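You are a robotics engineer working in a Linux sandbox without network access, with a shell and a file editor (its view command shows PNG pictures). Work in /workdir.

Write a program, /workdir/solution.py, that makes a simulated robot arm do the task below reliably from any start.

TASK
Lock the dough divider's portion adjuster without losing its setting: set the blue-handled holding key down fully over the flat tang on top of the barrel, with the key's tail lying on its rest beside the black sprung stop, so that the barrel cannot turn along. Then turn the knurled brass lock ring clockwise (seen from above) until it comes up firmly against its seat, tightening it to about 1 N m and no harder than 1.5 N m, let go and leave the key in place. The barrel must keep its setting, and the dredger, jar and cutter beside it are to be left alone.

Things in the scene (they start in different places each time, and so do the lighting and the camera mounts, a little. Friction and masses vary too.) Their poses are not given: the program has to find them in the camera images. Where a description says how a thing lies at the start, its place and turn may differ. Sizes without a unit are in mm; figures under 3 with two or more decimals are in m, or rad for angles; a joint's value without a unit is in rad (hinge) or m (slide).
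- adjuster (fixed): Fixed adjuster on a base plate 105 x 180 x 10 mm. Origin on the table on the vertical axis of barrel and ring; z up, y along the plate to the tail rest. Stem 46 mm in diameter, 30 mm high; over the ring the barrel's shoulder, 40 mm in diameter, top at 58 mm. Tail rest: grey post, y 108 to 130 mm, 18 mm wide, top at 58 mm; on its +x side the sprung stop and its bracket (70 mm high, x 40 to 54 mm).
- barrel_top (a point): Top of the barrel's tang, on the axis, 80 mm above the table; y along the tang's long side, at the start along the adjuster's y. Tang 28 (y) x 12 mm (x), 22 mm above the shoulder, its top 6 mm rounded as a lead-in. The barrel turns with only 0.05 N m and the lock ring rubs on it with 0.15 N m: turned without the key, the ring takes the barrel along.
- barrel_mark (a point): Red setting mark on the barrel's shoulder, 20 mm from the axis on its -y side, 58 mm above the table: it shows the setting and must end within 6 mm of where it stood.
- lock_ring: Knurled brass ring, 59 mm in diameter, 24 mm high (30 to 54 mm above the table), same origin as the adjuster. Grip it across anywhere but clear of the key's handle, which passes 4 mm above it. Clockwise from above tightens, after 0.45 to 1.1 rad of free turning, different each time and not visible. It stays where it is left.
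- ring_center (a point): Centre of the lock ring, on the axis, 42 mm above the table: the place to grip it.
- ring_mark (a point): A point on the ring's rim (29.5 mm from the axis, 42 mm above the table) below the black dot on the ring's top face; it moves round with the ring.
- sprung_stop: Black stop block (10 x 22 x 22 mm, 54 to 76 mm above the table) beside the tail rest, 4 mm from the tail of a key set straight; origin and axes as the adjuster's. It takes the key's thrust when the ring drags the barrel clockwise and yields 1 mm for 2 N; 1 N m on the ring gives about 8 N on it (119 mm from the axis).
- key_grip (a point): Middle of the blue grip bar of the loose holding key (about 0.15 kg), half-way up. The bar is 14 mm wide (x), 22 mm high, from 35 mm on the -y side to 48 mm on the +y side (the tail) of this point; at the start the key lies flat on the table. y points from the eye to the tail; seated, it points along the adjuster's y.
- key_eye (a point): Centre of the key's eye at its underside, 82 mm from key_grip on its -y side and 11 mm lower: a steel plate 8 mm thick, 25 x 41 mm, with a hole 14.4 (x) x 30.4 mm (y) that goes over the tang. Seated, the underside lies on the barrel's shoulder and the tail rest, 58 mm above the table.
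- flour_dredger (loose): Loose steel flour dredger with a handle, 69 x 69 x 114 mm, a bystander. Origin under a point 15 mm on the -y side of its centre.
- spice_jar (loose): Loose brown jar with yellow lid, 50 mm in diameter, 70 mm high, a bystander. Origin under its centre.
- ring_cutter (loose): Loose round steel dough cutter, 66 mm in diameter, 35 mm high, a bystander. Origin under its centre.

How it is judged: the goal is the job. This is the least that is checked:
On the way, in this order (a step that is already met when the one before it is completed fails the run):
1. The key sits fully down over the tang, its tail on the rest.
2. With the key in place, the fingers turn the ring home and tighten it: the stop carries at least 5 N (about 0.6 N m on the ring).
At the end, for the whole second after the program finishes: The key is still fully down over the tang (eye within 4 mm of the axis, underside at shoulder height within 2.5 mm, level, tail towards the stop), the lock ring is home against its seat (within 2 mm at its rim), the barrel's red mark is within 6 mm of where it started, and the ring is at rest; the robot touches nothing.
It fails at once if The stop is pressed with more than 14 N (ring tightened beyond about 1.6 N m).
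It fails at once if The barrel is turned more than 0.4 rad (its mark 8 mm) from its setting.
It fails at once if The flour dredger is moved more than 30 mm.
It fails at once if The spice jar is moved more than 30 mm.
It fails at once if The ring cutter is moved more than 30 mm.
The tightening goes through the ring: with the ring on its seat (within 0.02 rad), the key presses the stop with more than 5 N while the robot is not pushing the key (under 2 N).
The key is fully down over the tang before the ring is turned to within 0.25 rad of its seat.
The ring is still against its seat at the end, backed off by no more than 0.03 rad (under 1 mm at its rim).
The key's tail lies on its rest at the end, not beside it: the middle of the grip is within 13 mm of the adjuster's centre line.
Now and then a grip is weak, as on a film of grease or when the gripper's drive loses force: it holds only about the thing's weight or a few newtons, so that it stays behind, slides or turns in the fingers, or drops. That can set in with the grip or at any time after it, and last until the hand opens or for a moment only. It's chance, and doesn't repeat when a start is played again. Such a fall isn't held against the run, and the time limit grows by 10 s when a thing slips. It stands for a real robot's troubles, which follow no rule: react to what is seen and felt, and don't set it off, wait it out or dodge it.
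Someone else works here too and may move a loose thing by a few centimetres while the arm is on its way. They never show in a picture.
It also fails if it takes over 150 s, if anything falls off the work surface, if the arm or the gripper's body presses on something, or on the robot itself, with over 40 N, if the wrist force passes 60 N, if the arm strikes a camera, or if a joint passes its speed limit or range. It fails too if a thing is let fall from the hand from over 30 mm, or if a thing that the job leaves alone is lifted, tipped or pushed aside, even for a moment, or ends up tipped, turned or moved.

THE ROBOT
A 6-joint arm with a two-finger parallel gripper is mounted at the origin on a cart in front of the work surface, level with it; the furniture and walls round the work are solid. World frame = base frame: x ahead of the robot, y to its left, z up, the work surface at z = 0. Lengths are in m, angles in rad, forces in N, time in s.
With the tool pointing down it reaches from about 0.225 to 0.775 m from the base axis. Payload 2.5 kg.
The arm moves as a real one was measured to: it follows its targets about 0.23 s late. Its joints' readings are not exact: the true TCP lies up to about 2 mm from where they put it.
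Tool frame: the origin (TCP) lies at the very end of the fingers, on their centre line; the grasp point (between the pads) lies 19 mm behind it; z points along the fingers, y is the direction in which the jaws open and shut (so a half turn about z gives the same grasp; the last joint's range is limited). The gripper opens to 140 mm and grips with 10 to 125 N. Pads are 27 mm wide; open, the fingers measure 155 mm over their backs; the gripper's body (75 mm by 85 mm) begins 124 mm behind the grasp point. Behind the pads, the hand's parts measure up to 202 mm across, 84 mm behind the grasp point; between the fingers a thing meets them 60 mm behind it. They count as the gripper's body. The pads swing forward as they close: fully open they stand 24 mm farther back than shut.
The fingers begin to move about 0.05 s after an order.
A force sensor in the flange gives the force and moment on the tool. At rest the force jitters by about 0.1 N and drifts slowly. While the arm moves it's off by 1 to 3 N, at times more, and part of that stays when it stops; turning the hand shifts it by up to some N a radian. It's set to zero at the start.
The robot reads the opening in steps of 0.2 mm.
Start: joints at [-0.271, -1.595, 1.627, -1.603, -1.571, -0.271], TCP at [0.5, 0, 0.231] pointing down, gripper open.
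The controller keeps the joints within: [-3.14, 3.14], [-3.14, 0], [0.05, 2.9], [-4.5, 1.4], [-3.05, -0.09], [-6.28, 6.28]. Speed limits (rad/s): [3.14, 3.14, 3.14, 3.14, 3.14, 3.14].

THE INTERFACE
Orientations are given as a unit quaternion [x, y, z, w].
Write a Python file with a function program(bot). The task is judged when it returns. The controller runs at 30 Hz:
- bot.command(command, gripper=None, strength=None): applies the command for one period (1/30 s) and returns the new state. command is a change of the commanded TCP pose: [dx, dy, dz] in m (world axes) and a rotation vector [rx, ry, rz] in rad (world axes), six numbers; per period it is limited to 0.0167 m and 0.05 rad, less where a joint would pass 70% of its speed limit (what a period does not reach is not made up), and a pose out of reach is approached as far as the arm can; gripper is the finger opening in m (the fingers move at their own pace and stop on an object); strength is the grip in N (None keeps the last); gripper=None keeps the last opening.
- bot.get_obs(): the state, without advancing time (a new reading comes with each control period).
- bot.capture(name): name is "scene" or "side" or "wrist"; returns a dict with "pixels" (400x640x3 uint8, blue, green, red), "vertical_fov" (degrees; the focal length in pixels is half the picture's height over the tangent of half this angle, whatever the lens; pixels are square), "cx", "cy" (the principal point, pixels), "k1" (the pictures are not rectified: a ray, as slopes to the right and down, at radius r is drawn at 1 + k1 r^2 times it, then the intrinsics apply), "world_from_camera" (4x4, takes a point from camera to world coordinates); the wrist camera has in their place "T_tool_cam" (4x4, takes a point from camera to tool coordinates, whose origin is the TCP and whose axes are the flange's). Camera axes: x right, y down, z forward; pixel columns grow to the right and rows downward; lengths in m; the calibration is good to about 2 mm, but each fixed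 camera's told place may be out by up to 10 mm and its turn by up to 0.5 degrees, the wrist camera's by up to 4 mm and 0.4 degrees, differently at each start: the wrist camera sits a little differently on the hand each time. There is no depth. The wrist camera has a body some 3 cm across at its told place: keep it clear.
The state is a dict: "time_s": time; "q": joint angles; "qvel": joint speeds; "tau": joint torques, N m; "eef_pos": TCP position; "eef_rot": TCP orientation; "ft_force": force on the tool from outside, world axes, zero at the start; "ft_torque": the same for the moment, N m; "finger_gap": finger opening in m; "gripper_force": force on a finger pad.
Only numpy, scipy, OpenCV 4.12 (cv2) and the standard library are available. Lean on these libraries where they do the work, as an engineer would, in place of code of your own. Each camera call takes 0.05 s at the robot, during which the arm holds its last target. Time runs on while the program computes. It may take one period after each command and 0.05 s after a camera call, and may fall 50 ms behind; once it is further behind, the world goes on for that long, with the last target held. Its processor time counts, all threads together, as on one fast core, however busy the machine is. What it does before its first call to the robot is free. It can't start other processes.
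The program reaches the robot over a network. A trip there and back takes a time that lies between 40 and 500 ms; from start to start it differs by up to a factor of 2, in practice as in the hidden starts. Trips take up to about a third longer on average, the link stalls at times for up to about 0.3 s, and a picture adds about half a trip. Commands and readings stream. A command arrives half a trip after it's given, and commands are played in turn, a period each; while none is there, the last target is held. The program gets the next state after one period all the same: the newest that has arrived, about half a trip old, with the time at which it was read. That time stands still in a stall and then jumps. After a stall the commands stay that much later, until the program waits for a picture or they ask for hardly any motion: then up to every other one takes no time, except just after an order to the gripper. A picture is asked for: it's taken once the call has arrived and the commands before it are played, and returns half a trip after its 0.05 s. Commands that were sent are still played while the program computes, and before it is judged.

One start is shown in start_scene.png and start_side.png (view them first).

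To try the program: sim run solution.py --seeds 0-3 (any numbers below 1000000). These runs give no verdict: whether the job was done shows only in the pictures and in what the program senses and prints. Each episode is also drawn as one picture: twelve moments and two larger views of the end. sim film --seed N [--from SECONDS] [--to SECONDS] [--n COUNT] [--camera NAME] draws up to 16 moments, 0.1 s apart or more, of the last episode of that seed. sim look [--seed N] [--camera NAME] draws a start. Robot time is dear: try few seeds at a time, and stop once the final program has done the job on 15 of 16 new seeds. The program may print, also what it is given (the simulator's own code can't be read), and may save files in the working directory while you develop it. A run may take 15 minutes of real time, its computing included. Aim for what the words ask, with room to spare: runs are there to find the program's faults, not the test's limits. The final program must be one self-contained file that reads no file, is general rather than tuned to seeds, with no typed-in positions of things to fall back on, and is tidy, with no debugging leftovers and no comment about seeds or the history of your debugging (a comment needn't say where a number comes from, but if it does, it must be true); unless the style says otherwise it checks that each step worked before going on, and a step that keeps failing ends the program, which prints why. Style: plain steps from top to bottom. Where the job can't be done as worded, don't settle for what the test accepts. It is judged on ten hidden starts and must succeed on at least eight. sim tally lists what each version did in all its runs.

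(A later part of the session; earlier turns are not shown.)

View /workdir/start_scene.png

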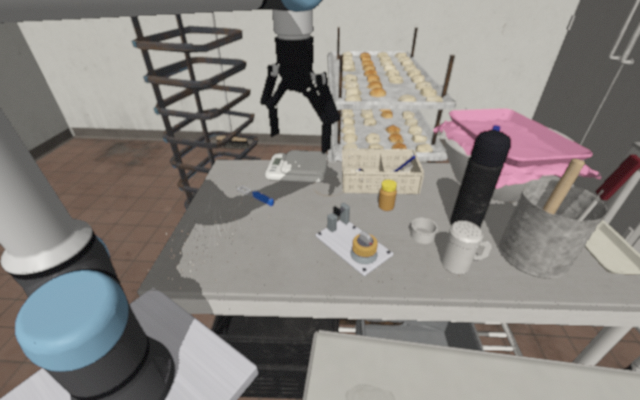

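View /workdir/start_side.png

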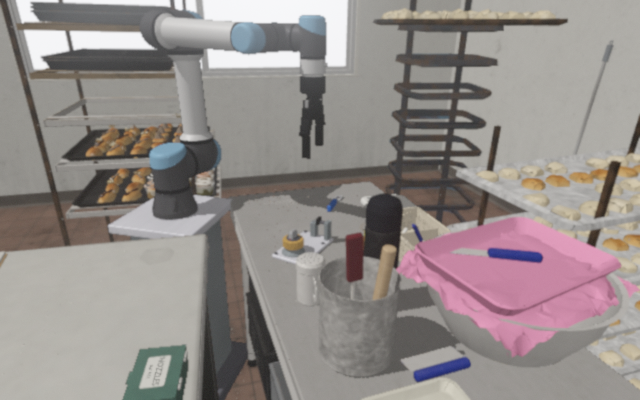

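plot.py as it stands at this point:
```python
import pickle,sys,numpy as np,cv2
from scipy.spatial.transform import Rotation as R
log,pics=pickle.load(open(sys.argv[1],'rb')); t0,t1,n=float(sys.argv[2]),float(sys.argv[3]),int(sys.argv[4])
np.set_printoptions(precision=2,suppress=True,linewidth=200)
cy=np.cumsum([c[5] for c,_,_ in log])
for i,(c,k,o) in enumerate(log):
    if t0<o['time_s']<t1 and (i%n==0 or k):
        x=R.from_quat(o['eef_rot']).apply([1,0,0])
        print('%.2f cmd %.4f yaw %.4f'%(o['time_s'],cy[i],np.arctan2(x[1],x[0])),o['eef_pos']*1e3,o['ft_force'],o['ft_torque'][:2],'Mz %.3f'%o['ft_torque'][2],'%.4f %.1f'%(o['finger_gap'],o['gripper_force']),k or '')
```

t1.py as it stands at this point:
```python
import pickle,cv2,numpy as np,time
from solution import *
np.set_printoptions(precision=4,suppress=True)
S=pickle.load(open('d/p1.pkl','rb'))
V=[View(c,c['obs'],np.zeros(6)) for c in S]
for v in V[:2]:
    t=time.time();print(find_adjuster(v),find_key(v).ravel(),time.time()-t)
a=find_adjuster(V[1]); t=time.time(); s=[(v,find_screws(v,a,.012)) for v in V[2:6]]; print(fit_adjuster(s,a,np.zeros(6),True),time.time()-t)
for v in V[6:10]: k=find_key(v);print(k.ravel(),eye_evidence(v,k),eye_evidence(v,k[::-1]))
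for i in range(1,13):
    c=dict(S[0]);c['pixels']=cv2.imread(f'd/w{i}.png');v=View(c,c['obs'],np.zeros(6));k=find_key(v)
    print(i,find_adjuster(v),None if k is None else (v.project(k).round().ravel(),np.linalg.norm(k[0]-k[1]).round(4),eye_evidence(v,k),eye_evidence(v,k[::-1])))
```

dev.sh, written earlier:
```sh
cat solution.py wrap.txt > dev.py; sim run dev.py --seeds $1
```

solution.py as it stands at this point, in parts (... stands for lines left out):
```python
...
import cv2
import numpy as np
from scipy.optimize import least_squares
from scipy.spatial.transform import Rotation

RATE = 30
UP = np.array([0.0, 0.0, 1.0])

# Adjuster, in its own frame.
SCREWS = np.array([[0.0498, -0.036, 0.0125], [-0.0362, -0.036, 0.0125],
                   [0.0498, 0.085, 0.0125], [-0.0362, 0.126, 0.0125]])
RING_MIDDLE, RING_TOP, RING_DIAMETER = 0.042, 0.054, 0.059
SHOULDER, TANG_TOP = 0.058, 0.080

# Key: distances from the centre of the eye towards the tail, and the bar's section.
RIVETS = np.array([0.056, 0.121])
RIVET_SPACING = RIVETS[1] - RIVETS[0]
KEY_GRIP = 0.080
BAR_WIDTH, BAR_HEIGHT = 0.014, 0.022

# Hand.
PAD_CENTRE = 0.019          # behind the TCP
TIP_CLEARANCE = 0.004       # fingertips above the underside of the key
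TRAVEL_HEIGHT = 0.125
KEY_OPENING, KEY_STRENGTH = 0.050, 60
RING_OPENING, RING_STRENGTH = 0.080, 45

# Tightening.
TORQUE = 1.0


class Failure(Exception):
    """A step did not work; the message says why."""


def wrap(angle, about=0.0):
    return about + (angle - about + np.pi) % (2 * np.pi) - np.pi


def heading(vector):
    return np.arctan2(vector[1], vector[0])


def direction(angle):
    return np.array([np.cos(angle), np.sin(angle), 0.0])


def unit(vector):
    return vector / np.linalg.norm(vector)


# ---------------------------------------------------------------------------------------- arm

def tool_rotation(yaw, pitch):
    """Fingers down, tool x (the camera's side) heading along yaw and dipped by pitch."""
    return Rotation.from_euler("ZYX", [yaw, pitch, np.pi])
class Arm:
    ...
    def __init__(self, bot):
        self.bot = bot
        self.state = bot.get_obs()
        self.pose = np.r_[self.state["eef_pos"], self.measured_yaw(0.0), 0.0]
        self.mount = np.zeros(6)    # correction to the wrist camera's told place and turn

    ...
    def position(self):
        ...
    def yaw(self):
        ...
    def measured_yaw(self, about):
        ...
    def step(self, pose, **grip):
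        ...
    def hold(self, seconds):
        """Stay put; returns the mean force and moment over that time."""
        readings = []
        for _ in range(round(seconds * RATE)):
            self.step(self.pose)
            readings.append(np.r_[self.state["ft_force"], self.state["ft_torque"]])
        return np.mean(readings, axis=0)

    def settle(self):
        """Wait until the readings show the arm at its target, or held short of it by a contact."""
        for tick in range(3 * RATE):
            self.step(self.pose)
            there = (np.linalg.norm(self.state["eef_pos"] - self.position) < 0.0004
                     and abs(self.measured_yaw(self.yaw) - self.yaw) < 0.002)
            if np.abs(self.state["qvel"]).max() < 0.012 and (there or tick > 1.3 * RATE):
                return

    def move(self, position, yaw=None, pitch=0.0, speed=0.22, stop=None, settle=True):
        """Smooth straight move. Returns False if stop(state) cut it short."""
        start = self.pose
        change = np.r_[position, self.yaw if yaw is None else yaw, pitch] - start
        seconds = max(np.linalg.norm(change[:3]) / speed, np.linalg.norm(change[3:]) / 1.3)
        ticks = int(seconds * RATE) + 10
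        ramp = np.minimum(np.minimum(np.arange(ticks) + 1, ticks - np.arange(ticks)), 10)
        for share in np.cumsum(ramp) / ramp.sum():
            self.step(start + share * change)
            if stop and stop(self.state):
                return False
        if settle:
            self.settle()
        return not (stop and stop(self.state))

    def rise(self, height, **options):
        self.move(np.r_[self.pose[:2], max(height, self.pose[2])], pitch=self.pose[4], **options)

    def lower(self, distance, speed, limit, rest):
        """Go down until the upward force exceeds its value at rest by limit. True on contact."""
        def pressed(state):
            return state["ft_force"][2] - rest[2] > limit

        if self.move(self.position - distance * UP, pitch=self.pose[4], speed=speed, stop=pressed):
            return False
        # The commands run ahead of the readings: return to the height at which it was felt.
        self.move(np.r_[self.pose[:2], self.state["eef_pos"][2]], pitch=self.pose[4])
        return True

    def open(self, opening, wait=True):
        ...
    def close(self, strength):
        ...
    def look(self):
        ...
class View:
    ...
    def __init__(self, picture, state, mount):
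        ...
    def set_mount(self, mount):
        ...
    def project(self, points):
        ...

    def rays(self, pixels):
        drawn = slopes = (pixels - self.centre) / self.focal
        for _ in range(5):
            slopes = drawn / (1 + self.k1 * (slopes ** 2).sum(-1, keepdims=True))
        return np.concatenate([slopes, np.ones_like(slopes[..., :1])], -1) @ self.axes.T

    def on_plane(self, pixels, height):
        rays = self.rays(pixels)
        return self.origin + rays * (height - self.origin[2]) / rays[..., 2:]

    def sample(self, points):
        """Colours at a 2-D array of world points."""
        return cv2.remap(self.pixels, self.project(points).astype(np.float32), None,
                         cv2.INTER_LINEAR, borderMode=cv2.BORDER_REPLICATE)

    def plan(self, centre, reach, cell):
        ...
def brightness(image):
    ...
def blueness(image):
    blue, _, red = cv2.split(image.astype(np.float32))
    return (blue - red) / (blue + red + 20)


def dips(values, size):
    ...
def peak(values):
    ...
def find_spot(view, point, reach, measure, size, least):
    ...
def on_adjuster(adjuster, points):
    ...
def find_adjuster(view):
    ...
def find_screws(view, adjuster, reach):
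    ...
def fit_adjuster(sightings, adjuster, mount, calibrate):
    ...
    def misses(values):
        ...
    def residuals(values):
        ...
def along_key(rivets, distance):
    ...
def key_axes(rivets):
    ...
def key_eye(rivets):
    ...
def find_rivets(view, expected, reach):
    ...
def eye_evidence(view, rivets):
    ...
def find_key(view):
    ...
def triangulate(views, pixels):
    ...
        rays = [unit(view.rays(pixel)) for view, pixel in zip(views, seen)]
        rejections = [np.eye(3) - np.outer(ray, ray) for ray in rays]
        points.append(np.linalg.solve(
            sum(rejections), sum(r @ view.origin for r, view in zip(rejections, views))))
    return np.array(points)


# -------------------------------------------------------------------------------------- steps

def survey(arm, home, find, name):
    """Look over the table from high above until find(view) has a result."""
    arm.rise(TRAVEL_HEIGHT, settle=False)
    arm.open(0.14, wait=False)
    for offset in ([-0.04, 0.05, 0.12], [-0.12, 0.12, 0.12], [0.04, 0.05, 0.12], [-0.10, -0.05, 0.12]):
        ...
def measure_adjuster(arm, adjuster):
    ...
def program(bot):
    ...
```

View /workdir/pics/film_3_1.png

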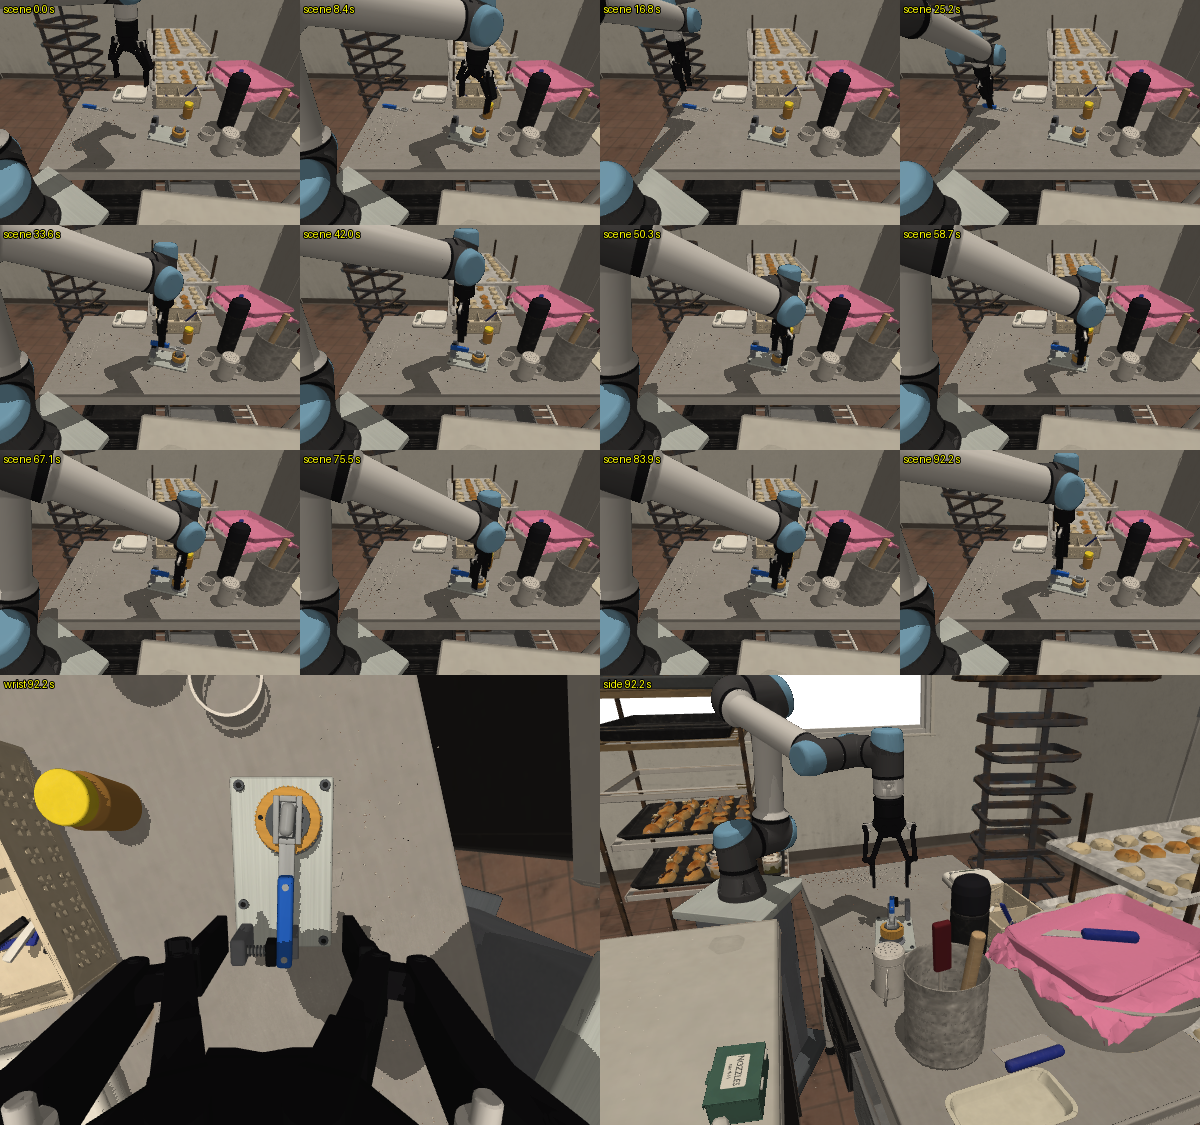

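```bash
cd /workdir; python3 plot.py d/r_055445_414.pkl 21 27 8;python3 plot.py d/r_055445_414.pkl 36 43 10; cat > t2.py <<'E'
import pickle,sys
from solution import *
log,pics=pickle.load(open(sys.argv[1],'rb'))
ims=[c['pixels'] for _,c in pics]
while len(ims)%3: ims.append(ims[0]*0)
ims=ims[int(sys.argv[2]):][:12]
cv2.imwrite('m.png',np.vstack([np.hstack(ims[i:i+3]) for i in range(0,len(ims),3)]))
E
python3 t2.py d/r_055445_414.pkl 6; python3 - <<'E'
import pickle
from solution import *
np.set_printoptions(precision=4,suppress=True)
S=pickle.load(open('d/p1.pkl','rb')); v=View(S[2],S[2]['obs'],np.zeros(6)); print('bottle',v.on_plane(np.array([565.,35]),0))
log,pics=pickle.load(open('d/r_055445_414.pkl','rb'))
adj=np.array([ 0.5521,-0.207,-1.2972]);m=np.array([1.3309,2.5349,-0.4174,1.432,-0.1189,4.4895])/1e3
exp=on_adjuster(adj,[[0,r,.08] for r in RIVETS])
for i,c in pics[8:]:
    v=View(c,log[i][2],m); out=[]
    for p in exp:
        px=find_spot(v,p,.012,blueness,.008,.08)
        out.append(None if px is None else Rotation.from_euler('z',-adj[2]-np.pi/2).apply(v.on_plane(px,.08)-p)*1e3)
    print(log[i][2]['time_s'],out)
E
```

View /workdir/m.png

```text
21.27 cmd -1.2480 yaw -1.2481 [508.66 308.99  40.02] [-3.76 -0.07  0.37] [-0.    0.01] Mz -0.063 0.0500 0.0 
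21.54 cmd -1.2480 yaw -1.2481 [508.72 309.    38.65] [-3.55  0.17  0.49] [-0.01  0.02] Mz -0.056 0.0500 0.0 
21.74 cmd -1.2480 yaw -1.2481 [508.56 308.9   33.23] [-3.97 -0.06  0.3 ] [-0.    0.02] Mz -0.061 0.0500 0.0 
22.04 cmd -1.2480 yaw -1.2480 [508.53 308.85  30.27] [-3.46  0.24  0.11] [-0.01  0.03] Mz -0.065 0.0500 0.0 
22.32 cmd -1.2480 yaw -1.2480 [508.53 308.86  30.03] [-3.46 -0.15  0.29] [-0.    0.02] Mz -0.055 0.0500 0.0 
22.59 cmd -1.2480 yaw -1.2481 [508.54 308.86  30.01] [-3.66  0.14  0.59] [-0.01  0.02] Mz -0.063 0.0500 0.0 
22.88 cmd -1.2480 yaw -1.2481 [508.53 308.85  30.  ] [-3.52  0.25  0.52] [-0.01  0.02] Mz -0.061 0.0500 0.0 
23.09 cmd -1.2480 yaw -1.2480 [508.55 308.87  29.45] [-3.86  0.67  0.27] [-0.01  0.02] Mz -0.060 0.0500 0.0 
23.35 cmd -1.2480 yaw -1.2480 [508.58 308.88  24.07] [-4.18 -0.18  0.83] [-0.01  0.02] Mz -0.061 0.0500 0.0 
23.64 cmd -1.2480 yaw -1.2480 [508.55 308.87  13.49] [-4.04  0.05  0.23] [-0.    0.02] Mz -0.058 0.0500 0.0 
23.92 cmd -1.2480 yaw -1.2480 [508.49 308.84   5.89] [-3.62 -0.25  0.05] [0.   0.02] Mz -0.060 0.0500 0.0 
24.14 cmd -1.2480 yaw -1.2480 [508.51 308.85   4.28] [-3.7   0.47 -0.11] [-0.01  0.02] Mz -0.057 0.0500 0.0 {'gripper': 0.0, 'strength': 60}
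24.21 cmd -1.2480 yaw -1.2480 [508.54 308.86   4.17] [-3.76  0.06  0.26] [0.   0.02] Mz -0.064 0.0500 0.0 
24.47 cmd -1.2480 yaw -1.2480 [508.52 308.87   4.02] [-3.92  0.24  0.45] [-0.    0.02] Mz -0.062 0.0500 0.0 
24.74 cmd -1.2480 yaw -1.2481 [508.53 308.85   4.  ] [-3.3   0.21  0.36] [-0.01  0.02] Mz -0.068 0.0359 0.0 
24.99 cmd -1.2480 yaw -1.2480 [508.77 308.97   4.31] [-3.48  0.23  3.27] [0.02 0.  ] Mz -0.053 0.0106 61.2 
26.13 cmd -1.2480 yaw -1.2480 [508.79 308.96   4.31] [-3.49  0.01  3.29] [0.03 0.01] Mz -0.050 0.0106 61.2 
26.33 cmd -1.2480 yaw -1.2480 [508.79 308.95   4.3 ] [-3.18 -0.08  3.68] [0.02 0.01] Mz -0.054 0.0106 61.2 
26.66 cmd -1.2480 yaw -1.2481 [508.68 308.91   4.36] [-2.94 -0.25 -0.11] [ 0.01 -0.05] Mz -0.044 0.0106 60.9 
26.80 cmd -1.2489 yaw -1.2481 [508.29 308.77   6.62] [-4.04 -0.57 -1.54] [0.   0.02] Mz -0.060 0.0106 60.8 
36.10 cmd -1.2937 yaw -1.2937 [ 530.57 -129.94   64.69] [-4.04  0.31 -0.61] [0.   0.02] Mz -0.060 0.0106 60.8 
36.38 cmd -1.2937 yaw -1.2937 [ 530.57 -129.95   64.42] [-4.07  0.09 -0.3 ] [0.01 0.03] Mz -0.068 0.0106 60.8 
36.77 cmd -1.2937 yaw -1.2937 [ 530.56 -129.93   63.65] [-3.36 -0.03 -0.88] [0.   0.03] Mz -0.064 0.0106 60.8 
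37.11 cmd -1.2937 yaw -1.2937 [ 530.57 -129.95   63.04] [-3.82  0.11 -0.7 ] [-0.01  0.02] Mz -0.063 0.0106 60.8 
37.38 cmd -1.2937 yaw -1.2937 [ 530.57 -129.93   62.44] [-3.54  0.3  -1.09] [0.01 0.02] Mz -0.066 0.0106 60.8 
37.78 cmd -1.2937 yaw -1.2936 [ 530.81 -130.01   62.12] [-4.88  1.16  7.3 ] [0.39 0.58] Mz -0.051 0.0106 61.5 
38.10 cmd -1.2937 yaw -1.2936 [ 531.14 -130.11   62.03] [-6.48  2.41 14.72] [0.79 1.1 ] Mz -0.056 0.0108 62.3 
38.38 cmd -1.2937 yaw -1.2935 [ 531.38 -130.18   61.98] [-7.02  3.01 19.32] [1.02 1.38] Mz -0.044 0.0108 62.8 
38.74 cmd -1.2937 yaw -1.2937 [ 530.91 -130.1    62.18] [-2.89 -0.31  1.83] [-0.03 -0.16] Mz -0.072 0.0106 61.0 
39.85 cmd -1.2937 yaw -1.2937 [ 530.71 -130.02   62.21] [-2.72  0.14  0.44] [-0.02 -0.09] Mz -0.066 0.0106 60.9 {'gripper': 0.04}
40.02 cmd -1.2937 yaw -1.2937 [ 530.71 -130.01   62.21] [-3.03 -0.07  0.43] [-0.03 -0.09] Mz -0.063 0.0106 60.9 
40.34 cmd -1.2937 yaw -1.2937 [ 530.7  -130.01   62.2 ] [-2.9   0.1   0.76] [-0.03 -0.08] Mz -0.067 0.0106 60.9 
40.67 cmd -1.2937 yaw -1.2937 [ 530.67 -129.99   62.18] [-3.4   0.4   0.51] [-0.    0.02] Mz -0.056 0.0400 0.0 
41.00 cmd -1.2937 yaw -1.2937 [ 530.66 -129.98   62.17] [-3.19  0.41  0.51] [-0.01  0.02] Mz -0.049 0.0400 0.0 
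41.26 cmd -1.2937 yaw -1.2937 [ 530.57 -129.96   62.85] [-3.35  0.14  0.08] [-0.01  0.02] Mz -0.061 0.0400 0.0 
41.67 cmd -1.2937 yaw -1.2937 [ 531.04 -130.17  102.74] [-4.18  1.24 -0.88] [-0.    0.02] Mz -0.068 0.0400 0.0 
42.01 cmd -1.2937 yaw -1.2937 [ 530.78 -130.05  123.45] [-3.46  0.67  0.25] [0.01 0.01] Mz -0.060 0.0400 0.0 
bottle [ 0.7572 -0.3668  0.    ]
39.8333 [array([ 0.0416, -0.0464,  0.    ]), array([ 0.0529, -0.1561, -0.    ])]
43.1167 [array([ 0.0756, -0.0777,  0.    ]), array([-0.0903, -0.1104,  0.    ])]
46.1 [array([-0.2158, -0.1534,  0.    ]), array([-1.4845, -1.5926,  0.    ])]
76.9667 [None, None]
83.375 [None, None]
90.3917 [array([ 1.6855, -0.2006,  0.    ]), array([ 3.7614, -0.318 ,  0.    ])]
```

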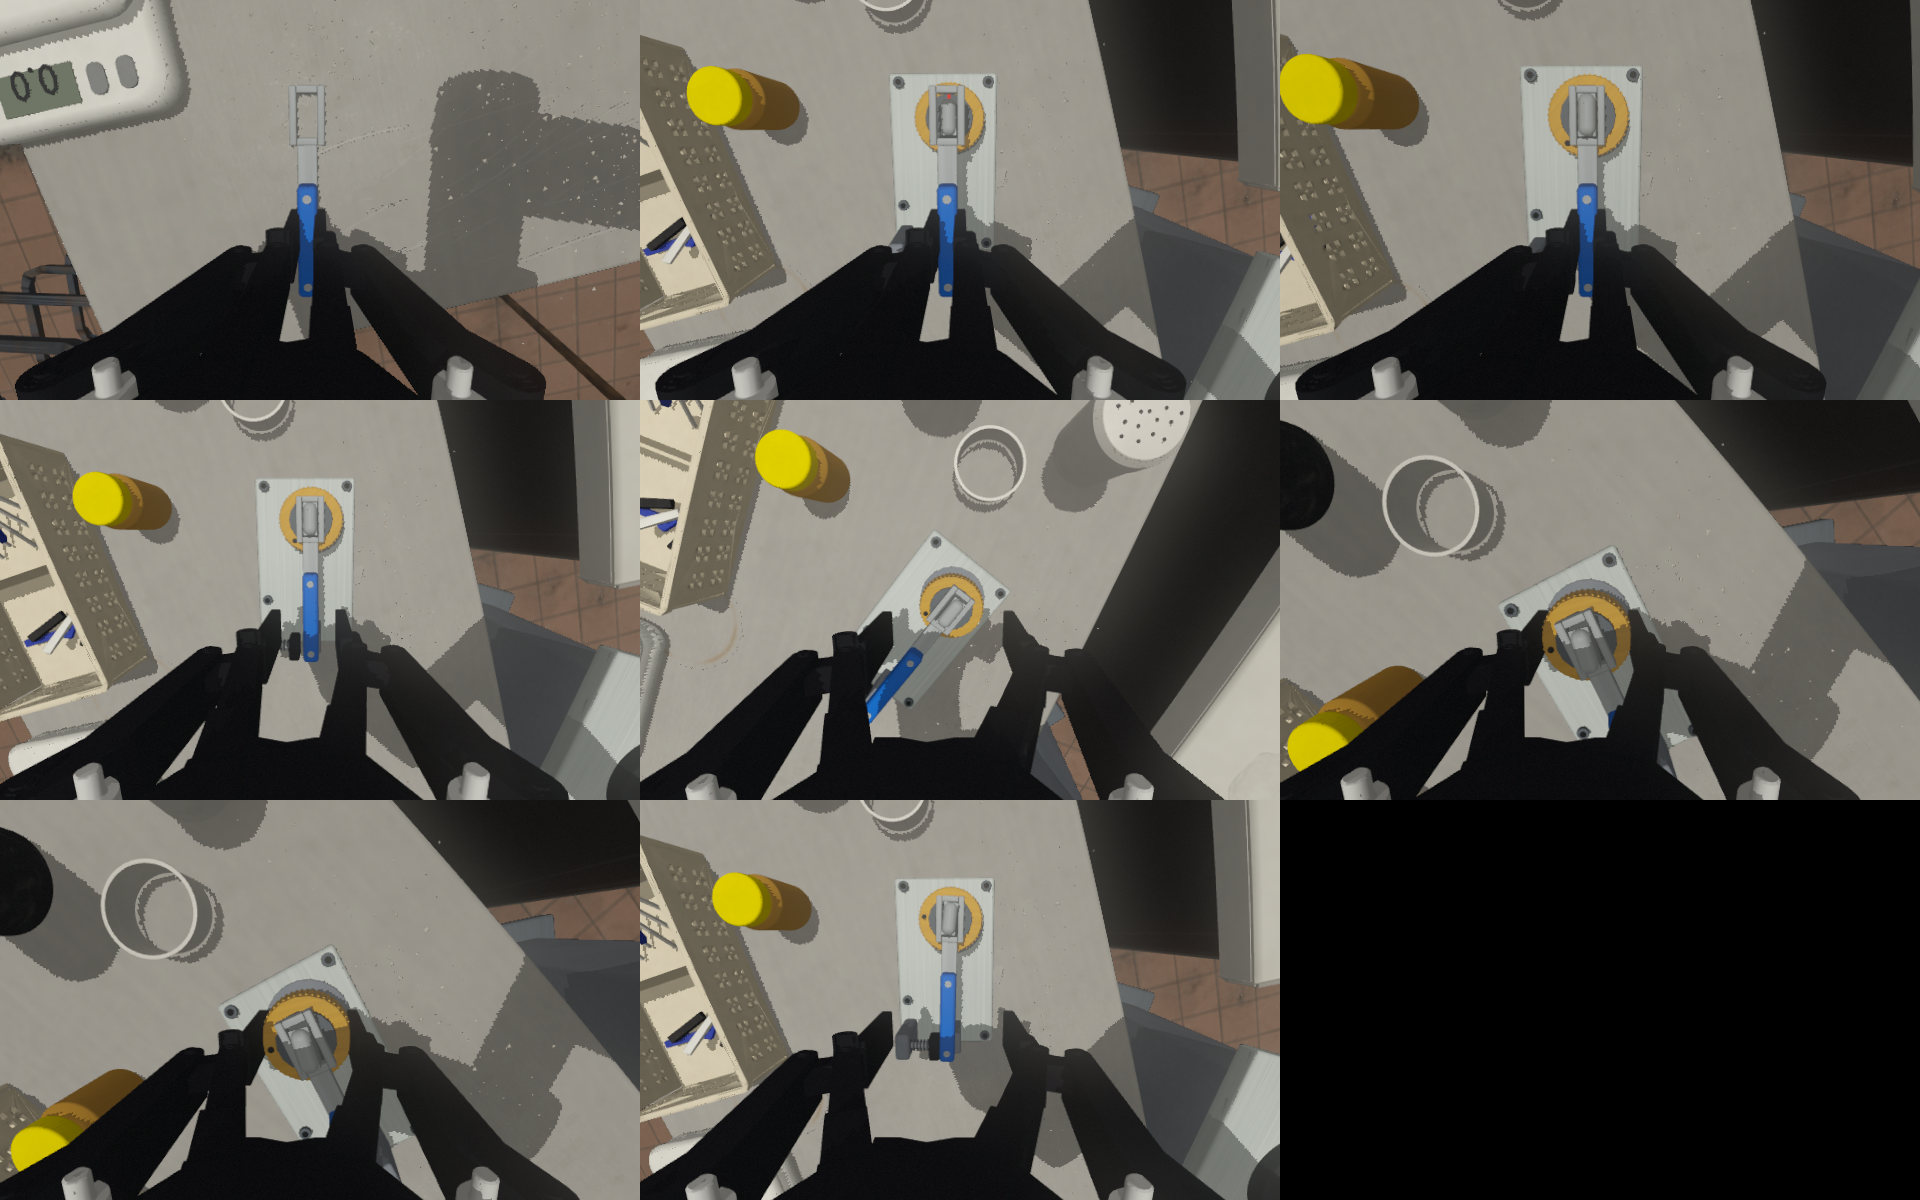

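```bash
cd /workdir; python3 - <<'E'
s=open('solution.py').read()
def rep(a,b):
    global s
    assert s.count(a)==1,a
    s=s.replace(a,b)
a=s.index('# Adjuster, in its own'); b=s.index('def wrap')
s=s[:a]+'''# Adjuster, in its own frame.
SCREWS = np.array([[0.0498, -0.036, 0.0125], [-0.0362, -0.036, 0.0125],
                   [0.0498, 0.085, 0.0125], [-0.0362, 0.126, 0.0125]])
RING_MIDDLE, RING_TOP, RING_DIAMETER = 0.042, 0.054, 0.059
SHOULDER, TANG_TOP = 0.058, 0.080
# Circles (x, y, radius) that cover the ring, the tail rest, the stop and its bracket.
UPRIGHTS = np.array([[0.0, 0.0, 0.030], [0.0, 0.119, 0.015], [0.016, 0.119, 0.013],
                     [0.031, 0.119, 0.010], [0.047, 0.119, 0.014]])

# Key: distances from the centre of the eye towards the tail, and the bar's section.
RIVETS = np.array([0.056, 0.121])
RIVET_SPACING = RIVETS[1] - RIVETS[0]
KEY_GRIP = 0.080            # about at the key's centre of mass
BAR_WIDTH, BAR_HEIGHT = 0.014, 0.022

# Hand.
PAD_CENTRE = 0.019          # behind the TCP
TIP_CLEARANCE = 0.004       # fingertips above the underside of the key
TRAVEL_HEIGHT = 0.125
CARRY_HEIGHT = 0.100        # a level key clears the tang and the stop
KEY_OPENING, RING_OPENING = 0.040, 0.076
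LIGHT_GRIP, FIRM_GRIP = 10, 45      # N; the light grip slips on the ring at about 0.7 N m

# Turning the ring. The hand's yaw is counted from where the jaws are square to the key.
STROKE_START, STROKE_END = 0.68, -0.76      # the fingers stay clear of the key in between
FREE_TURN = 0.45            # the ring starts at least this far from its seat
SEAT_TORQUE, FULL_TORQUE = 0.4, 1.0         # N m
STIFFNESS = 20.0            # N m/rad; above that of stop, key and fingers together (about 16)
SPRING_BACK = 0.055         # what they wind up under the full torque, or a little less

TRIES = 4


class Failure(Exception):
    """One try at a step did not work; the message says why."""


class GiveUp(Exception):
    """The job cannot go on; the message says why."""


'''+s[b:]
a=s.index('    def settle'); b=s.index('    def move')
s=s[:a]+'''    def settle(self):
        """Wait until the readings show the arm at its target, or held short of it by a contact."""
        for tick in range(5 * RATE):
            self.step(self.pose)
            slack = 1 if tick < 1.5 * RATE else 10
            if (np.linalg.norm(self.state["eef_pos"] - self.position) < 0.0004 * slack
                    and abs(self.measured_yaw(self.yaw) - self.yaw) < 0.002 * slack
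                    and np.abs(self.state["qvel"]).max() < 0.012):
                return
        raise GiveUp("the arm does not reach its target")

'''+s[b:]
rep('/ 1.3)','/ 1.2)')
rep('''    def rise(self, height, **options):
        self.move(np.r_[self.pose[:2], max(height, self.pose[2])], pitch=self.pose[4], **options)
''','''    def rise(self, height, settle=False):
        if self.pose[2] < height:
            self.move(np.r_[self.pose[:2], height], pitch=self.pose[4], settle=settle)
''')
rep('''    def lower(self, distance, speed, limit, rest):
        """Go down until the upward force exceeds its value at rest by limit. True on contact."""
''','''    def lower(self, height, speed, limit, rest, settle=True):
        """Go down to height unless the upward force passes that at rest by limit. True if so."""
''')
rep('''        if self.move(self.position - distance * UP, pitch=self.pose[4], speed=speed, stop=pressed):
''','''        if self.move(np.r_[self.pose[:2], height], None, self.pose[4], speed, pressed, settle):
''')
rep('''    blue, _, red = cv2.split(image.astype(np.float32))
    return (blue - red) / (blue + red + 20)
''','''    """High on the blue bar and on the black fingers beside it, low on steel."""
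    blue, _, red = cv2.split(image.astype(np.float32))
    return 1 - 2 * red / (blue + red + 30)
''')
rep('''    def on_plane(self, pixels, height):
        rays = self.rays(pixels)
        return self.origin + rays * (height - self.origin[2]) / rays[..., 2:]
''','''    def at_height(self, pixels, heights):
        rays = self.rays(pixels)
        return self.origin + rays * ((heights - self.origin[2]) / rays[:, 2])[:, None]
''')
s=s.replace('on_plane','at_height')
a=s.index('# -------------------------------------------------------------------------------------- steps')
s=s[:a]+'''def spacing_error(rivets):
    return abs(np.linalg.norm(rivets[1] - rivets[0]) - RIVET_SPACING)


# -------------------------------------------------------------------------------------- steps

def survey(arm, find, name):
    """Look over the table from high above until find(view) has a result."""
    arm.rise(TRAVEL_HEIGHT)
    arm.open(0.14, wait=False)
    for x, y in ((-0.04, 0.05), (-0.12, 0.13), (0.04, 0.05), (-0.10, -0.05)):
        arm.move(arm.home + [x, y, 0.12], 0.0)
        view = arm.look()
        found = find(view)
        if found is not None:
            return found, view
    raise GiveUp(f"the {name} is not to be seen")


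def measure_adjuster(arm, adjuster):
    """View the screws from three poses, which also calibrates the camera's mount."""
    sightings, mount = [], arm.mount
    quarter_turn = -np.copysign(1.7, adjuster[2])
    for turn, y, height in ((quarter_turn, 0.035, 0.15), (0, 0.03, 0.17), (0, KEY_GRIP, 0.10)):
        arm.move(on_adjuster(adjuster, [0.0, y, height]), adjuster[2] + turn)
        view = arm.look()
        view.set_mount(mount)
        screws = find_screws(view, adjuster, 0.012)
        if len(screws) < 3:
            raise Failure("its screws are not to be seen")
        sightings.append((view, screws))
        adjuster, mount, misses = fit_adjuster(sightings, adjuster, mount, True)
    if np.sort(misses)[-3] > 1.0:
        raise Failure("the views of its screws do not agree")
    arm.mount = mount
    return adjuster


def key_yaw(key, adjuster):
    """The hand's yaw for the key: camera over the eye, and the short way round to the seat."""
    return wrap(heading(key[0] - key[1]), np.clip(adjuster[2], -2.0, 2.0))


def measure_key(arm, adjuster, key, fell):
    """Measure the key from above its rough pose, in two views unless it lies flat on the table."""
    arm.rise(TRAVEL_HEIGHT)
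    arm.open(KEY_OPENING, wait=False)
    arm.move(np.r_[along_key(key, KEY_GRIP)[:2], TRAVEL_HEIGHT], key_yaw(key, adjuster))
    first = arm.look()
    key = find_key(first)
    if key is None:
        raise Failure("the key is not where it was seen")
    if not fell and spacing_error(key) < 0.001:
        return key

    arm.move(np.r_[along_key(key, 0.02)[:2], TRAVEL_HEIGHT], key_yaw(key, adjuster))
    second = arm.look()
    again = find_key(second)
    if again is None:
        raise Failure("the key is not where it was seen")
    if np.dot(again[1] - again[0], key[1] - key[0]) < 0:
        raise Failure("cannot tell the key's eye from its tail")
    key = triangulate([first, second], [first.project(key), second.project(again)])
    if spacing_error(key) > 0.002 or key[:, 2].min() < BAR_HEIGHT - 0.005:
        raise Failure("the two views of the key do not agree")
    return again if key[:, 2].max() < BAR_HEIGHT + 0.0025 else key


def choose_grip(key, adjuster):
    """Where on the bar to grip, and the room that leaves between fingers and adjuster."""
    uprights = on_adjuster(adjuster, UPRIGHTS * [1, 1, 0])[:, :2]
    across, along, _ = key_axes(key)
    outline = np.array([x * across + y * along for x in (-0.032, -0.02, 0.02, 0.032)
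                        for y in (-0.014, 0.0, 0.014)])

    def room(grip):
        fingers = (along_key(key, grip) + outline)[:, None, :2]
        return (np.linalg.norm(fingers - uprights, axis=-1) - UPRIGHTS[:, 2]).min()

    grip = max((KEY_GRIP, 0.07, 0.09, 0.06), key=lambda grip: min(room(grip), 0.003))
    return grip, room(grip)


def grip_key(arm, adjuster, key):
    """Grip the bar. Returns the rivets' places in the tool frame."""
    grip, room = choose_grip(key, adjuster)

    def approach(height):
        _, along, top = key_axes(key)
        tcp = along_key(key, grip) - (BAR_HEIGHT - TIP_CLEARANCE) * top
        yaw = wrap(heading(-along), key_yaw(key, adjuster))
        return tcp + height * UP, wrap(yaw, gripping_yaw), np.arcsin(along[2])

    gripping_yaw = key_yaw(key, adjuster)
    awkward = room < 0.003 or key[:, 2].max() > BAR_HEIGHT + 0.001
    hover = max(0.03, TANG_TOP + 0.005 - approach(0)[0][2]) if awkward else 0.03
    above, yaw, pitch = approach(hover)
    if np.linalg.norm(above[:2] - arm.position[:2]) > 0.008 or abs(yaw - arm.yaw) > 0.15:
        arm.move(np.r_[above[:2], arm.position[2]], yaw, pitch, settle=False)
    arm.move(above, yaw, pitch)

    view = arm.look()
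    pixels = find_rivets(view, key, 0.007)
    if pixels is None:
        raise Failure("the key has been moved")
    key = view.at_height(pixels, key[:, 2])
    rest = arm.hold(0.2)
    arm.move(*approach(hover - 0.003), settle=False)
    if arm.lower(approach(0)[0][2], 0.006 if room < 0.003 else 0.03, 8, rest):
        raise Failure("the fingers met something on the way down to the key")

    gap = arm.close(FIRM_GRIP)
    view = arm.look()
    pixels = find_rivets(view, key, 0.007)
    if pixels is None or abs(gap - BAR_WIDTH) > 0.006:
        arm.open(KEY_OPENING)
        raise Failure("the key is not squarely between the fingers")
    return (view.at_height(pixels, key[:, 2]) - view.tcp) @ view.tool_axes


def see_held_key(arm, held):
    """Check that the key sits in the hand as it was gripped. Returns the view and the key."""
    view = arm.look()
    expected = view.tcp + held @ view.tool_axes.T
    pixels = find_rivets(view, expected, 0.004)
    if pixels is None or np.abs(pixels - view.project(expected)).max() > 1.2:
        raise Failure("the key has slipped in the fingers")
    return view, view.at_height(pixels, expected[:, 2])


def carry_key(arm, adjuster, held):
    """Lift the key and bring it over its seat."""
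    gap = arm.state["finger_gap"]

    def loose(state):
        return state["gripper_force"] < FIRM_GRIP / 2 or abs(state["finger_gap"] - gap) > 0.002

    arm.rise(arm.position[2] + 0.015, settle=True)
    see_held_key(arm, held)
    arm.rise(max(CARRY_HEIGHT, arm.position[2] + 0.03))
    grip = RIVETS[0] + held[0, 0]
    over_seat = on_adjuster(adjuster, [0.0, grip, arm.position[2]])
    if not arm.move(over_seat, adjuster[2], stop=loose):
        raise Failure("the grip on the key gave way")


def lower_key(arm, adjuster, held):
    """Line the eye up with the tang, as both are seen in one picture, and lower it until it bears."""
    view, key = see_held_key(arm, held)
    screws = find_screws(view, adjuster, 0.004)
    if len(screws) >= 3:
        nearby, _, misses = fit_adjuster([(view, screws)], adjuster, arm.mount, False)
        if misses.max() < 0.8:
            adjuster = nearby
    turn = wrap(adjuster[2] - heading(key[0] - key[1]))
    to_eye = Rotation.from_euler("z", turn).apply(key_eye(key) - view.tcp)
    seated = np.r_[adjuster[:2], SHOULDER] - to_eye
    entry = seated[2] + TANG_TOP - SHOULDER

    arm.move(np.r_[seated[:2], entry + 0.003], arm.yaw + turn)
    rest = arm.hold(0.2)
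    for height, speed, limit, settle in ((entry - 0.007, 0.006, 5, False),
                                         (seated[2] + 0.002, 0.015, 5, False),
                                         (seated[2] - 0.003, 0.0013, 3.5, True)):
        if arm.lower(height, speed, limit, rest, settle):
            break
    if arm.position[2] > seated[2] + 0.004:
        raise Failure("the key caught on its way down")


def put_key_back(arm, spot):
    """Set down a key that sits badly in the hand, at spot on the table, and let go."""
    arm.hold(0.3)
    if arm.state["finger_gap"] > BAR_WIDTH / 2:
        if np.linalg.norm(arm.position[:2] - spot[:2]) > 0.01:
            arm.rise(TRAVEL_HEIGHT + 0.02)
            arm.move(np.r_[spot[:2], arm.position[2]], spot[3])
        rest = arm.hold(0.2)
        # Under a light grip a tilted key swings level as it meets the table.
        arm.step(arm.pose, gripper=0.0, strength=LIGHT_GRIP)
        arm.lower(TIP_CLEARANCE + 0.002, 0.04, 8, rest)
    arm.open(KEY_OPENING)


def check_key_seated(arm, adjuster):
    """Rise and measure the key in two views: down over the tang, level, tail over the rest."""
    arm.rise(0.11)
    arm.open(RING_OPENING, wait=False)
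    expected = on_adjuster(adjuster, [[0.0, y, SHOULDER + BAR_HEIGHT] for y in RIVETS])
    stations = [on_adjuster(adjuster, [0.0, y, 0.11]) for y in (0.10, 0.03)]
    views, pixels = [], []
    for station in sorted(stations, key=lambda p: np.linalg.norm(p - arm.position)):
        arm.move(station, adjuster[2])
        views.append(arm.look())
        pixels.append(find_rivets(views[-1], expected, 0.010))
        if pixels[-1] is None:
            raise Failure("the key is not on its seat")
    key = triangulate(views, pixels)
    off_axis = np.linalg.norm(along_key(key, 0.0)[:2] - adjuster[:2])
    tail_aside = np.linalg.norm((key[1] - expected[1])[:2])
    too_high = np.abs(key[:, 2] - expected[:, 2]).max()
    print(f"key: eye {off_axis * 1e3:.1f} mm off the axis, tail {tail_aside * 1e3:.1f} mm aside, "
          f"height within {too_high * 1e3:.1f} mm")
    if off_axis > 0.0035 or tail_aside > 0.009 or too_high > 0.0025:
        raise Failure("the key is not fully down on its seat")


def seat_key(arm, adjuster, key):
    """Fetch the key, starting from its rough pose if that is known, and set it over the tang."""
    spot, fell = None, key is None
    for _ in range(TRIES + 1):
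        try:
            if key is None:
                key, _ = survey(arm, find_key, "key")
            rough, key = key, None
            held = grip_key(arm, adjuster, measure_key(arm, adjuster, rough, fell))
            fell, key = True, rough
            if arm.position[2] < TIP_CLEARANCE + 0.002 or spot is None:
                spot = arm.pose
            try:
                carry_key(arm, adjuster, held)
                lower_key(arm, adjuster, held)
            except Failure:
                put_key_back(arm, spot)
                key = None
                raise
            key = None
            arm.open(KEY_OPENING)
            check_key_seated(arm, adjuster)
            return
        except Failure as why:
            print(f"seating the key: {why}")
    raise GiveUp("the key could not be seated")


def turn_until(arm, torque, goal, ceiling, last_yaw):
    """Turn clockwise until torque() reaches goal (True) or the hand gets to last_yaw (False).

    The readings come late, so the commanded yaw never leads the measured one by more than would
    raise the torque to ceiling if the ring met its seat just then.
    """
    for _ in range(25 * RATE):
        yaw = arm.measured_yaw(arm.yaw)
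        if torque() >= goal:
            return True
        if yaw < last_yaw + 0.003:
            break
        allowed = max(yaw - (ceiling - torque()) / STIFFNESS, last_yaw, arm.yaw - 0.3 / RATE)
        arm.step(np.r_[arm.position, min(allowed, arm.yaw), 0.0])
    return False


def tighten_ring(arm, adjuster, free_turn):
    """Grip the ring, turn it home, tighten it and let go."""
    start, end = adjuster[2] + STROKE_START, adjuster[2] + STROKE_END
    arm.move(np.r_[adjuster[:2], TANG_TOP + 0.015], start)
    if arm.lower(RING_MIDDLE - PAD_CENTRE, 0.05, 10, arm.hold(0.2)):
        raise Failure("the fingers met something on the way down to the ring")
    zero = arm.hold(0.3)[5]

    def torque():
        return arm.state["ft_torque"][2] - zero

    try:
        if abs(arm.close(LIGHT_GRIP) - RING_DIAMETER) > 0.005:
            raise Failure("the ring is not between the fingers")
        arm.move(arm.position, start - free_turn, settle=False)
        # The light grip caps the torque, so the hand may lead by more on the way to the seat.
        if not turn_until(arm, torque, SEAT_TORQUE, 2 * FULL_TORQUE, end + 0.06):
            raise Failure("no seat was felt within the stroke")
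        arm.settle()
        arm.step(arm.pose, gripper=0.0, strength=FIRM_GRIP)
        arm.hold(0.3)
        turn_until(arm, torque, 0.95 * FULL_TORQUE, 1.1 * FULL_TORQUE, max(end, arm.yaw - 0.12))
        arm.settle()
        loaded = arm.hold(0.5)[5]
        # Ease the stop back before letting go, so that it does not flick the key away.
        arm.move(arm.position, arm.yaw + SPRING_BACK * np.clip(torque() / FULL_TORQUE, 0, 1.2))
    finally:
        arm.open(RING_OPENING)
    reached = loaded - arm.hold(0.3)[5]
    print(f"ring: tightened to {reached:.2f} N m")
    if reached < 0.85 * FULL_TORQUE:
        raise Failure("the fingers slipped before the ring was tight")


def program(bot):
    arm = Arm(bot)
    try:
        # 1. Find the adjuster and measure it.
        rough, overview = survey(arm, find_adjuster, "adjuster")
        for _ in range(TRIES):
            try:
                adjuster = measure_adjuster(arm, rough)
                break
            except Failure as why:
                print(f"measuring the adjuster: {why}")
                rough, overview = survey(arm, find_adjuster, "adjuster")
        else:
            raise GiveUp("the adjuster could not be measured")

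        # 2. Set the key over the tang.
        overview.set_mount(arm.mount)
        seat_key(arm, adjuster, find_key(overview))

        # 3. Tighten the ring, and see that the key is still in place.
        for stroke in range(TRIES):
            try:
                tighten_ring(arm, adjuster, FREE_TURN if stroke == 0 else 0.0)
                tight = True
            except Failure as why:
                print(f"tightening the ring: {why}")
                tight = False
            try:
                check_key_seated(arm, adjuster)
            except Failure as why:
                print(f"after turning the ring: {why}")
                seat_key(arm, adjuster, None)
                continue
            if tight:
                print("done: the ring is tight and the key is in place")
                return
        raise GiveUp("the ring could not be tightened")
    except GiveUp as why:
        print(f"stopped: {why}")
'''
rep('''        self.mount = np.zeros(6) ''','''        self.home = self.position
        self.mount = np.zeros(6) ''')
open('solution.py','w').write(s)
E
sed -i 's/on_plane/at_height/' t1.py; python3 t1.py | tail -16; sh dev.sh 2-5
```

```text
[0.5375 0.3206 0.022  0.5453 0.2561 0.022 ] 0.3 0.028512716
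[0.5378 0.3206 0.022  0.5455 0.2561 0.022 ] 0.3 0.03299868
[0.5379 0.3206 0.022  0.5457 0.2562 0.022 ] 0.3 0.074689746
[0.5327 0.3204 0.022  0.5399 0.2558 0.022 ] 0.3 0.18200865
1 [ 0.5532 -0.2021 -1.2816] (array([112., 173.,  72., 187.]), np.float64(0.0653), np.float32(0.23308446), np.float32(0.066800475))
2 [ 0.5432 -0.0841 -1.8166] (array([162., 166., 198., 140.]), np.float64(0.0646), np.float32(0.29421234), np.float32(0.019093633))
3 [ 0.5372 -0.2021 -1.5266] (array([131., 175., 169., 152.]), np.float64(0.0653), np.float32(0.26911175), np.float32(0.021011591))
4 [ 0.5012 -0.1361 -1.8066] (array([ 85., 175.,  43., 155.]), np.float64(0.0645), np.float32(0.2675637), np.float32(0.052633047))
5 [ 0.4412 -0.0621 -1.6916] None
6 [ 0.4432 -0.1781 -1.6266] (array([235., 150., 267., 185.]), np.float64(0.0652), np.float32(0.2947576), np.float32(0.027944088))
7 [ 0.4652 -0.1321 -1.7066] (array([256., 220., 249., 262.]), np.float64(0.0653), np.float32(0.26114982), np.float32(0.011716366))
8 [ 0.4212 -0.1301 -1.3566] (array([197., 204., 158., 221.]), np.float64(0.0649), 0.3, np.float32(0.06999461))
9 [ 0.5552 -0.1001 -1.3916] (array([183., 215., 142., 228.]), np.float64(0.0649), 0.3, np.float32(0.060044814))
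10 [ 0.5252 -0.1281 -1.7666] None
11 [ 0.5852 -0.2141 -1.8466] (array([152., 176., 196., 190.]), np.float64(0.0643), 0.3, np.float32(0.009812117))
12 [ 0.4352 -0.0261 -1.7616] (array([100., 160.,  55., 154.]), np.float64(0.0656), 0.3, np.float32(0.010752916))
seed 2: ran (79.17 s, 0.1 s of it while the program computed)
  peaks (forces smoothed over 0.04 s; joint_speed as a share of its limit): {'wrist_N': 11.77, 'joint_speed': 0.43}; upsets: ['holding_key was moved 19 mm at 13.8 s']
  printed:
    key: eye 1.6 mm off the axis, tail 1.7 mm aside, height within 2.7 mm
    seating the key: the key is not fully down on its seat
    seating the key: the key is not where it was seen
    seating the key: the key is not where it was seen
    seating the key: the key is not where it was seen
    seating the key: the key is not where it was seen
    stopped: the key could not be seated
    d/r_060059_770.pkl
seed 3: ran (69.38 s)
  peaks (forces smoothed over 0.04 s; joint_speed as a share of its limit): {'wrist_N': 10.19, 'joint_speed': 0.48}; upsets: ['holding_key was moved 25 mm at 13.6 s']
  printed:
    key: eye 0.6 mm off the axis, tail 0.7 mm aside, height within 1.0 mm
    ring: tightened to 1.02 N m
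    key: eye 0.8 mm off the axis, tail 3.6 mm aside, height within 1.3 mm
    done: the ring is tight and the key is in place
    d/r_060048_516.pkl
seed 4: ran (70.53 s, 0.12 s of it while the program computed)
  peaks (forces smoothed over 0.04 s; joint_speed as a share of its limit): {'wrist_N': 17.33, 'joint_speed': 0.37}
  printed:
    key: eye 0.3 mm off the axis, tail 0.7 mm aside, height within 1.0 mm
    ring: tightened to 1.02 N m
    key: eye 0.6 mm off the axis, tail 3.6 mm aside, height within 0.7 mm
    done: the ring is tight and the key is in place
    d/r_060053_139.pkl
seed 5: ran (83.72 s, 0.06 s of it while the program computed)
  peaks (forces smoothed over 0.04 s; joint_speed as a share of its limit): {'wrist_N': 38.28, 'joint_speed': 0.37}
  printed:
    seating the key: the key has slipped in the fingers
    key: eye 0.3 mm off the axis, tail 0.3 mm aside, height within 0.5 mm
    ring: tightened to 1.09 N m
    key: eye 0.3 mm off the axis, tail 3.7 mm aside, height within 0.6 mm
    done: the ring is tight and the key is in place
    d/r_060124_98.pkl
seed 2 drawn, picture: /workdir/pics/film_7_2.png
seed 3 drawn, picture: /workdir/pics/film_7_3.png
seed 4 drawn, picture: /workdir/pics/film_7_4.png
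seed 5 drawn, picture: /workdir/pics/film_7_5.png
4 run
```

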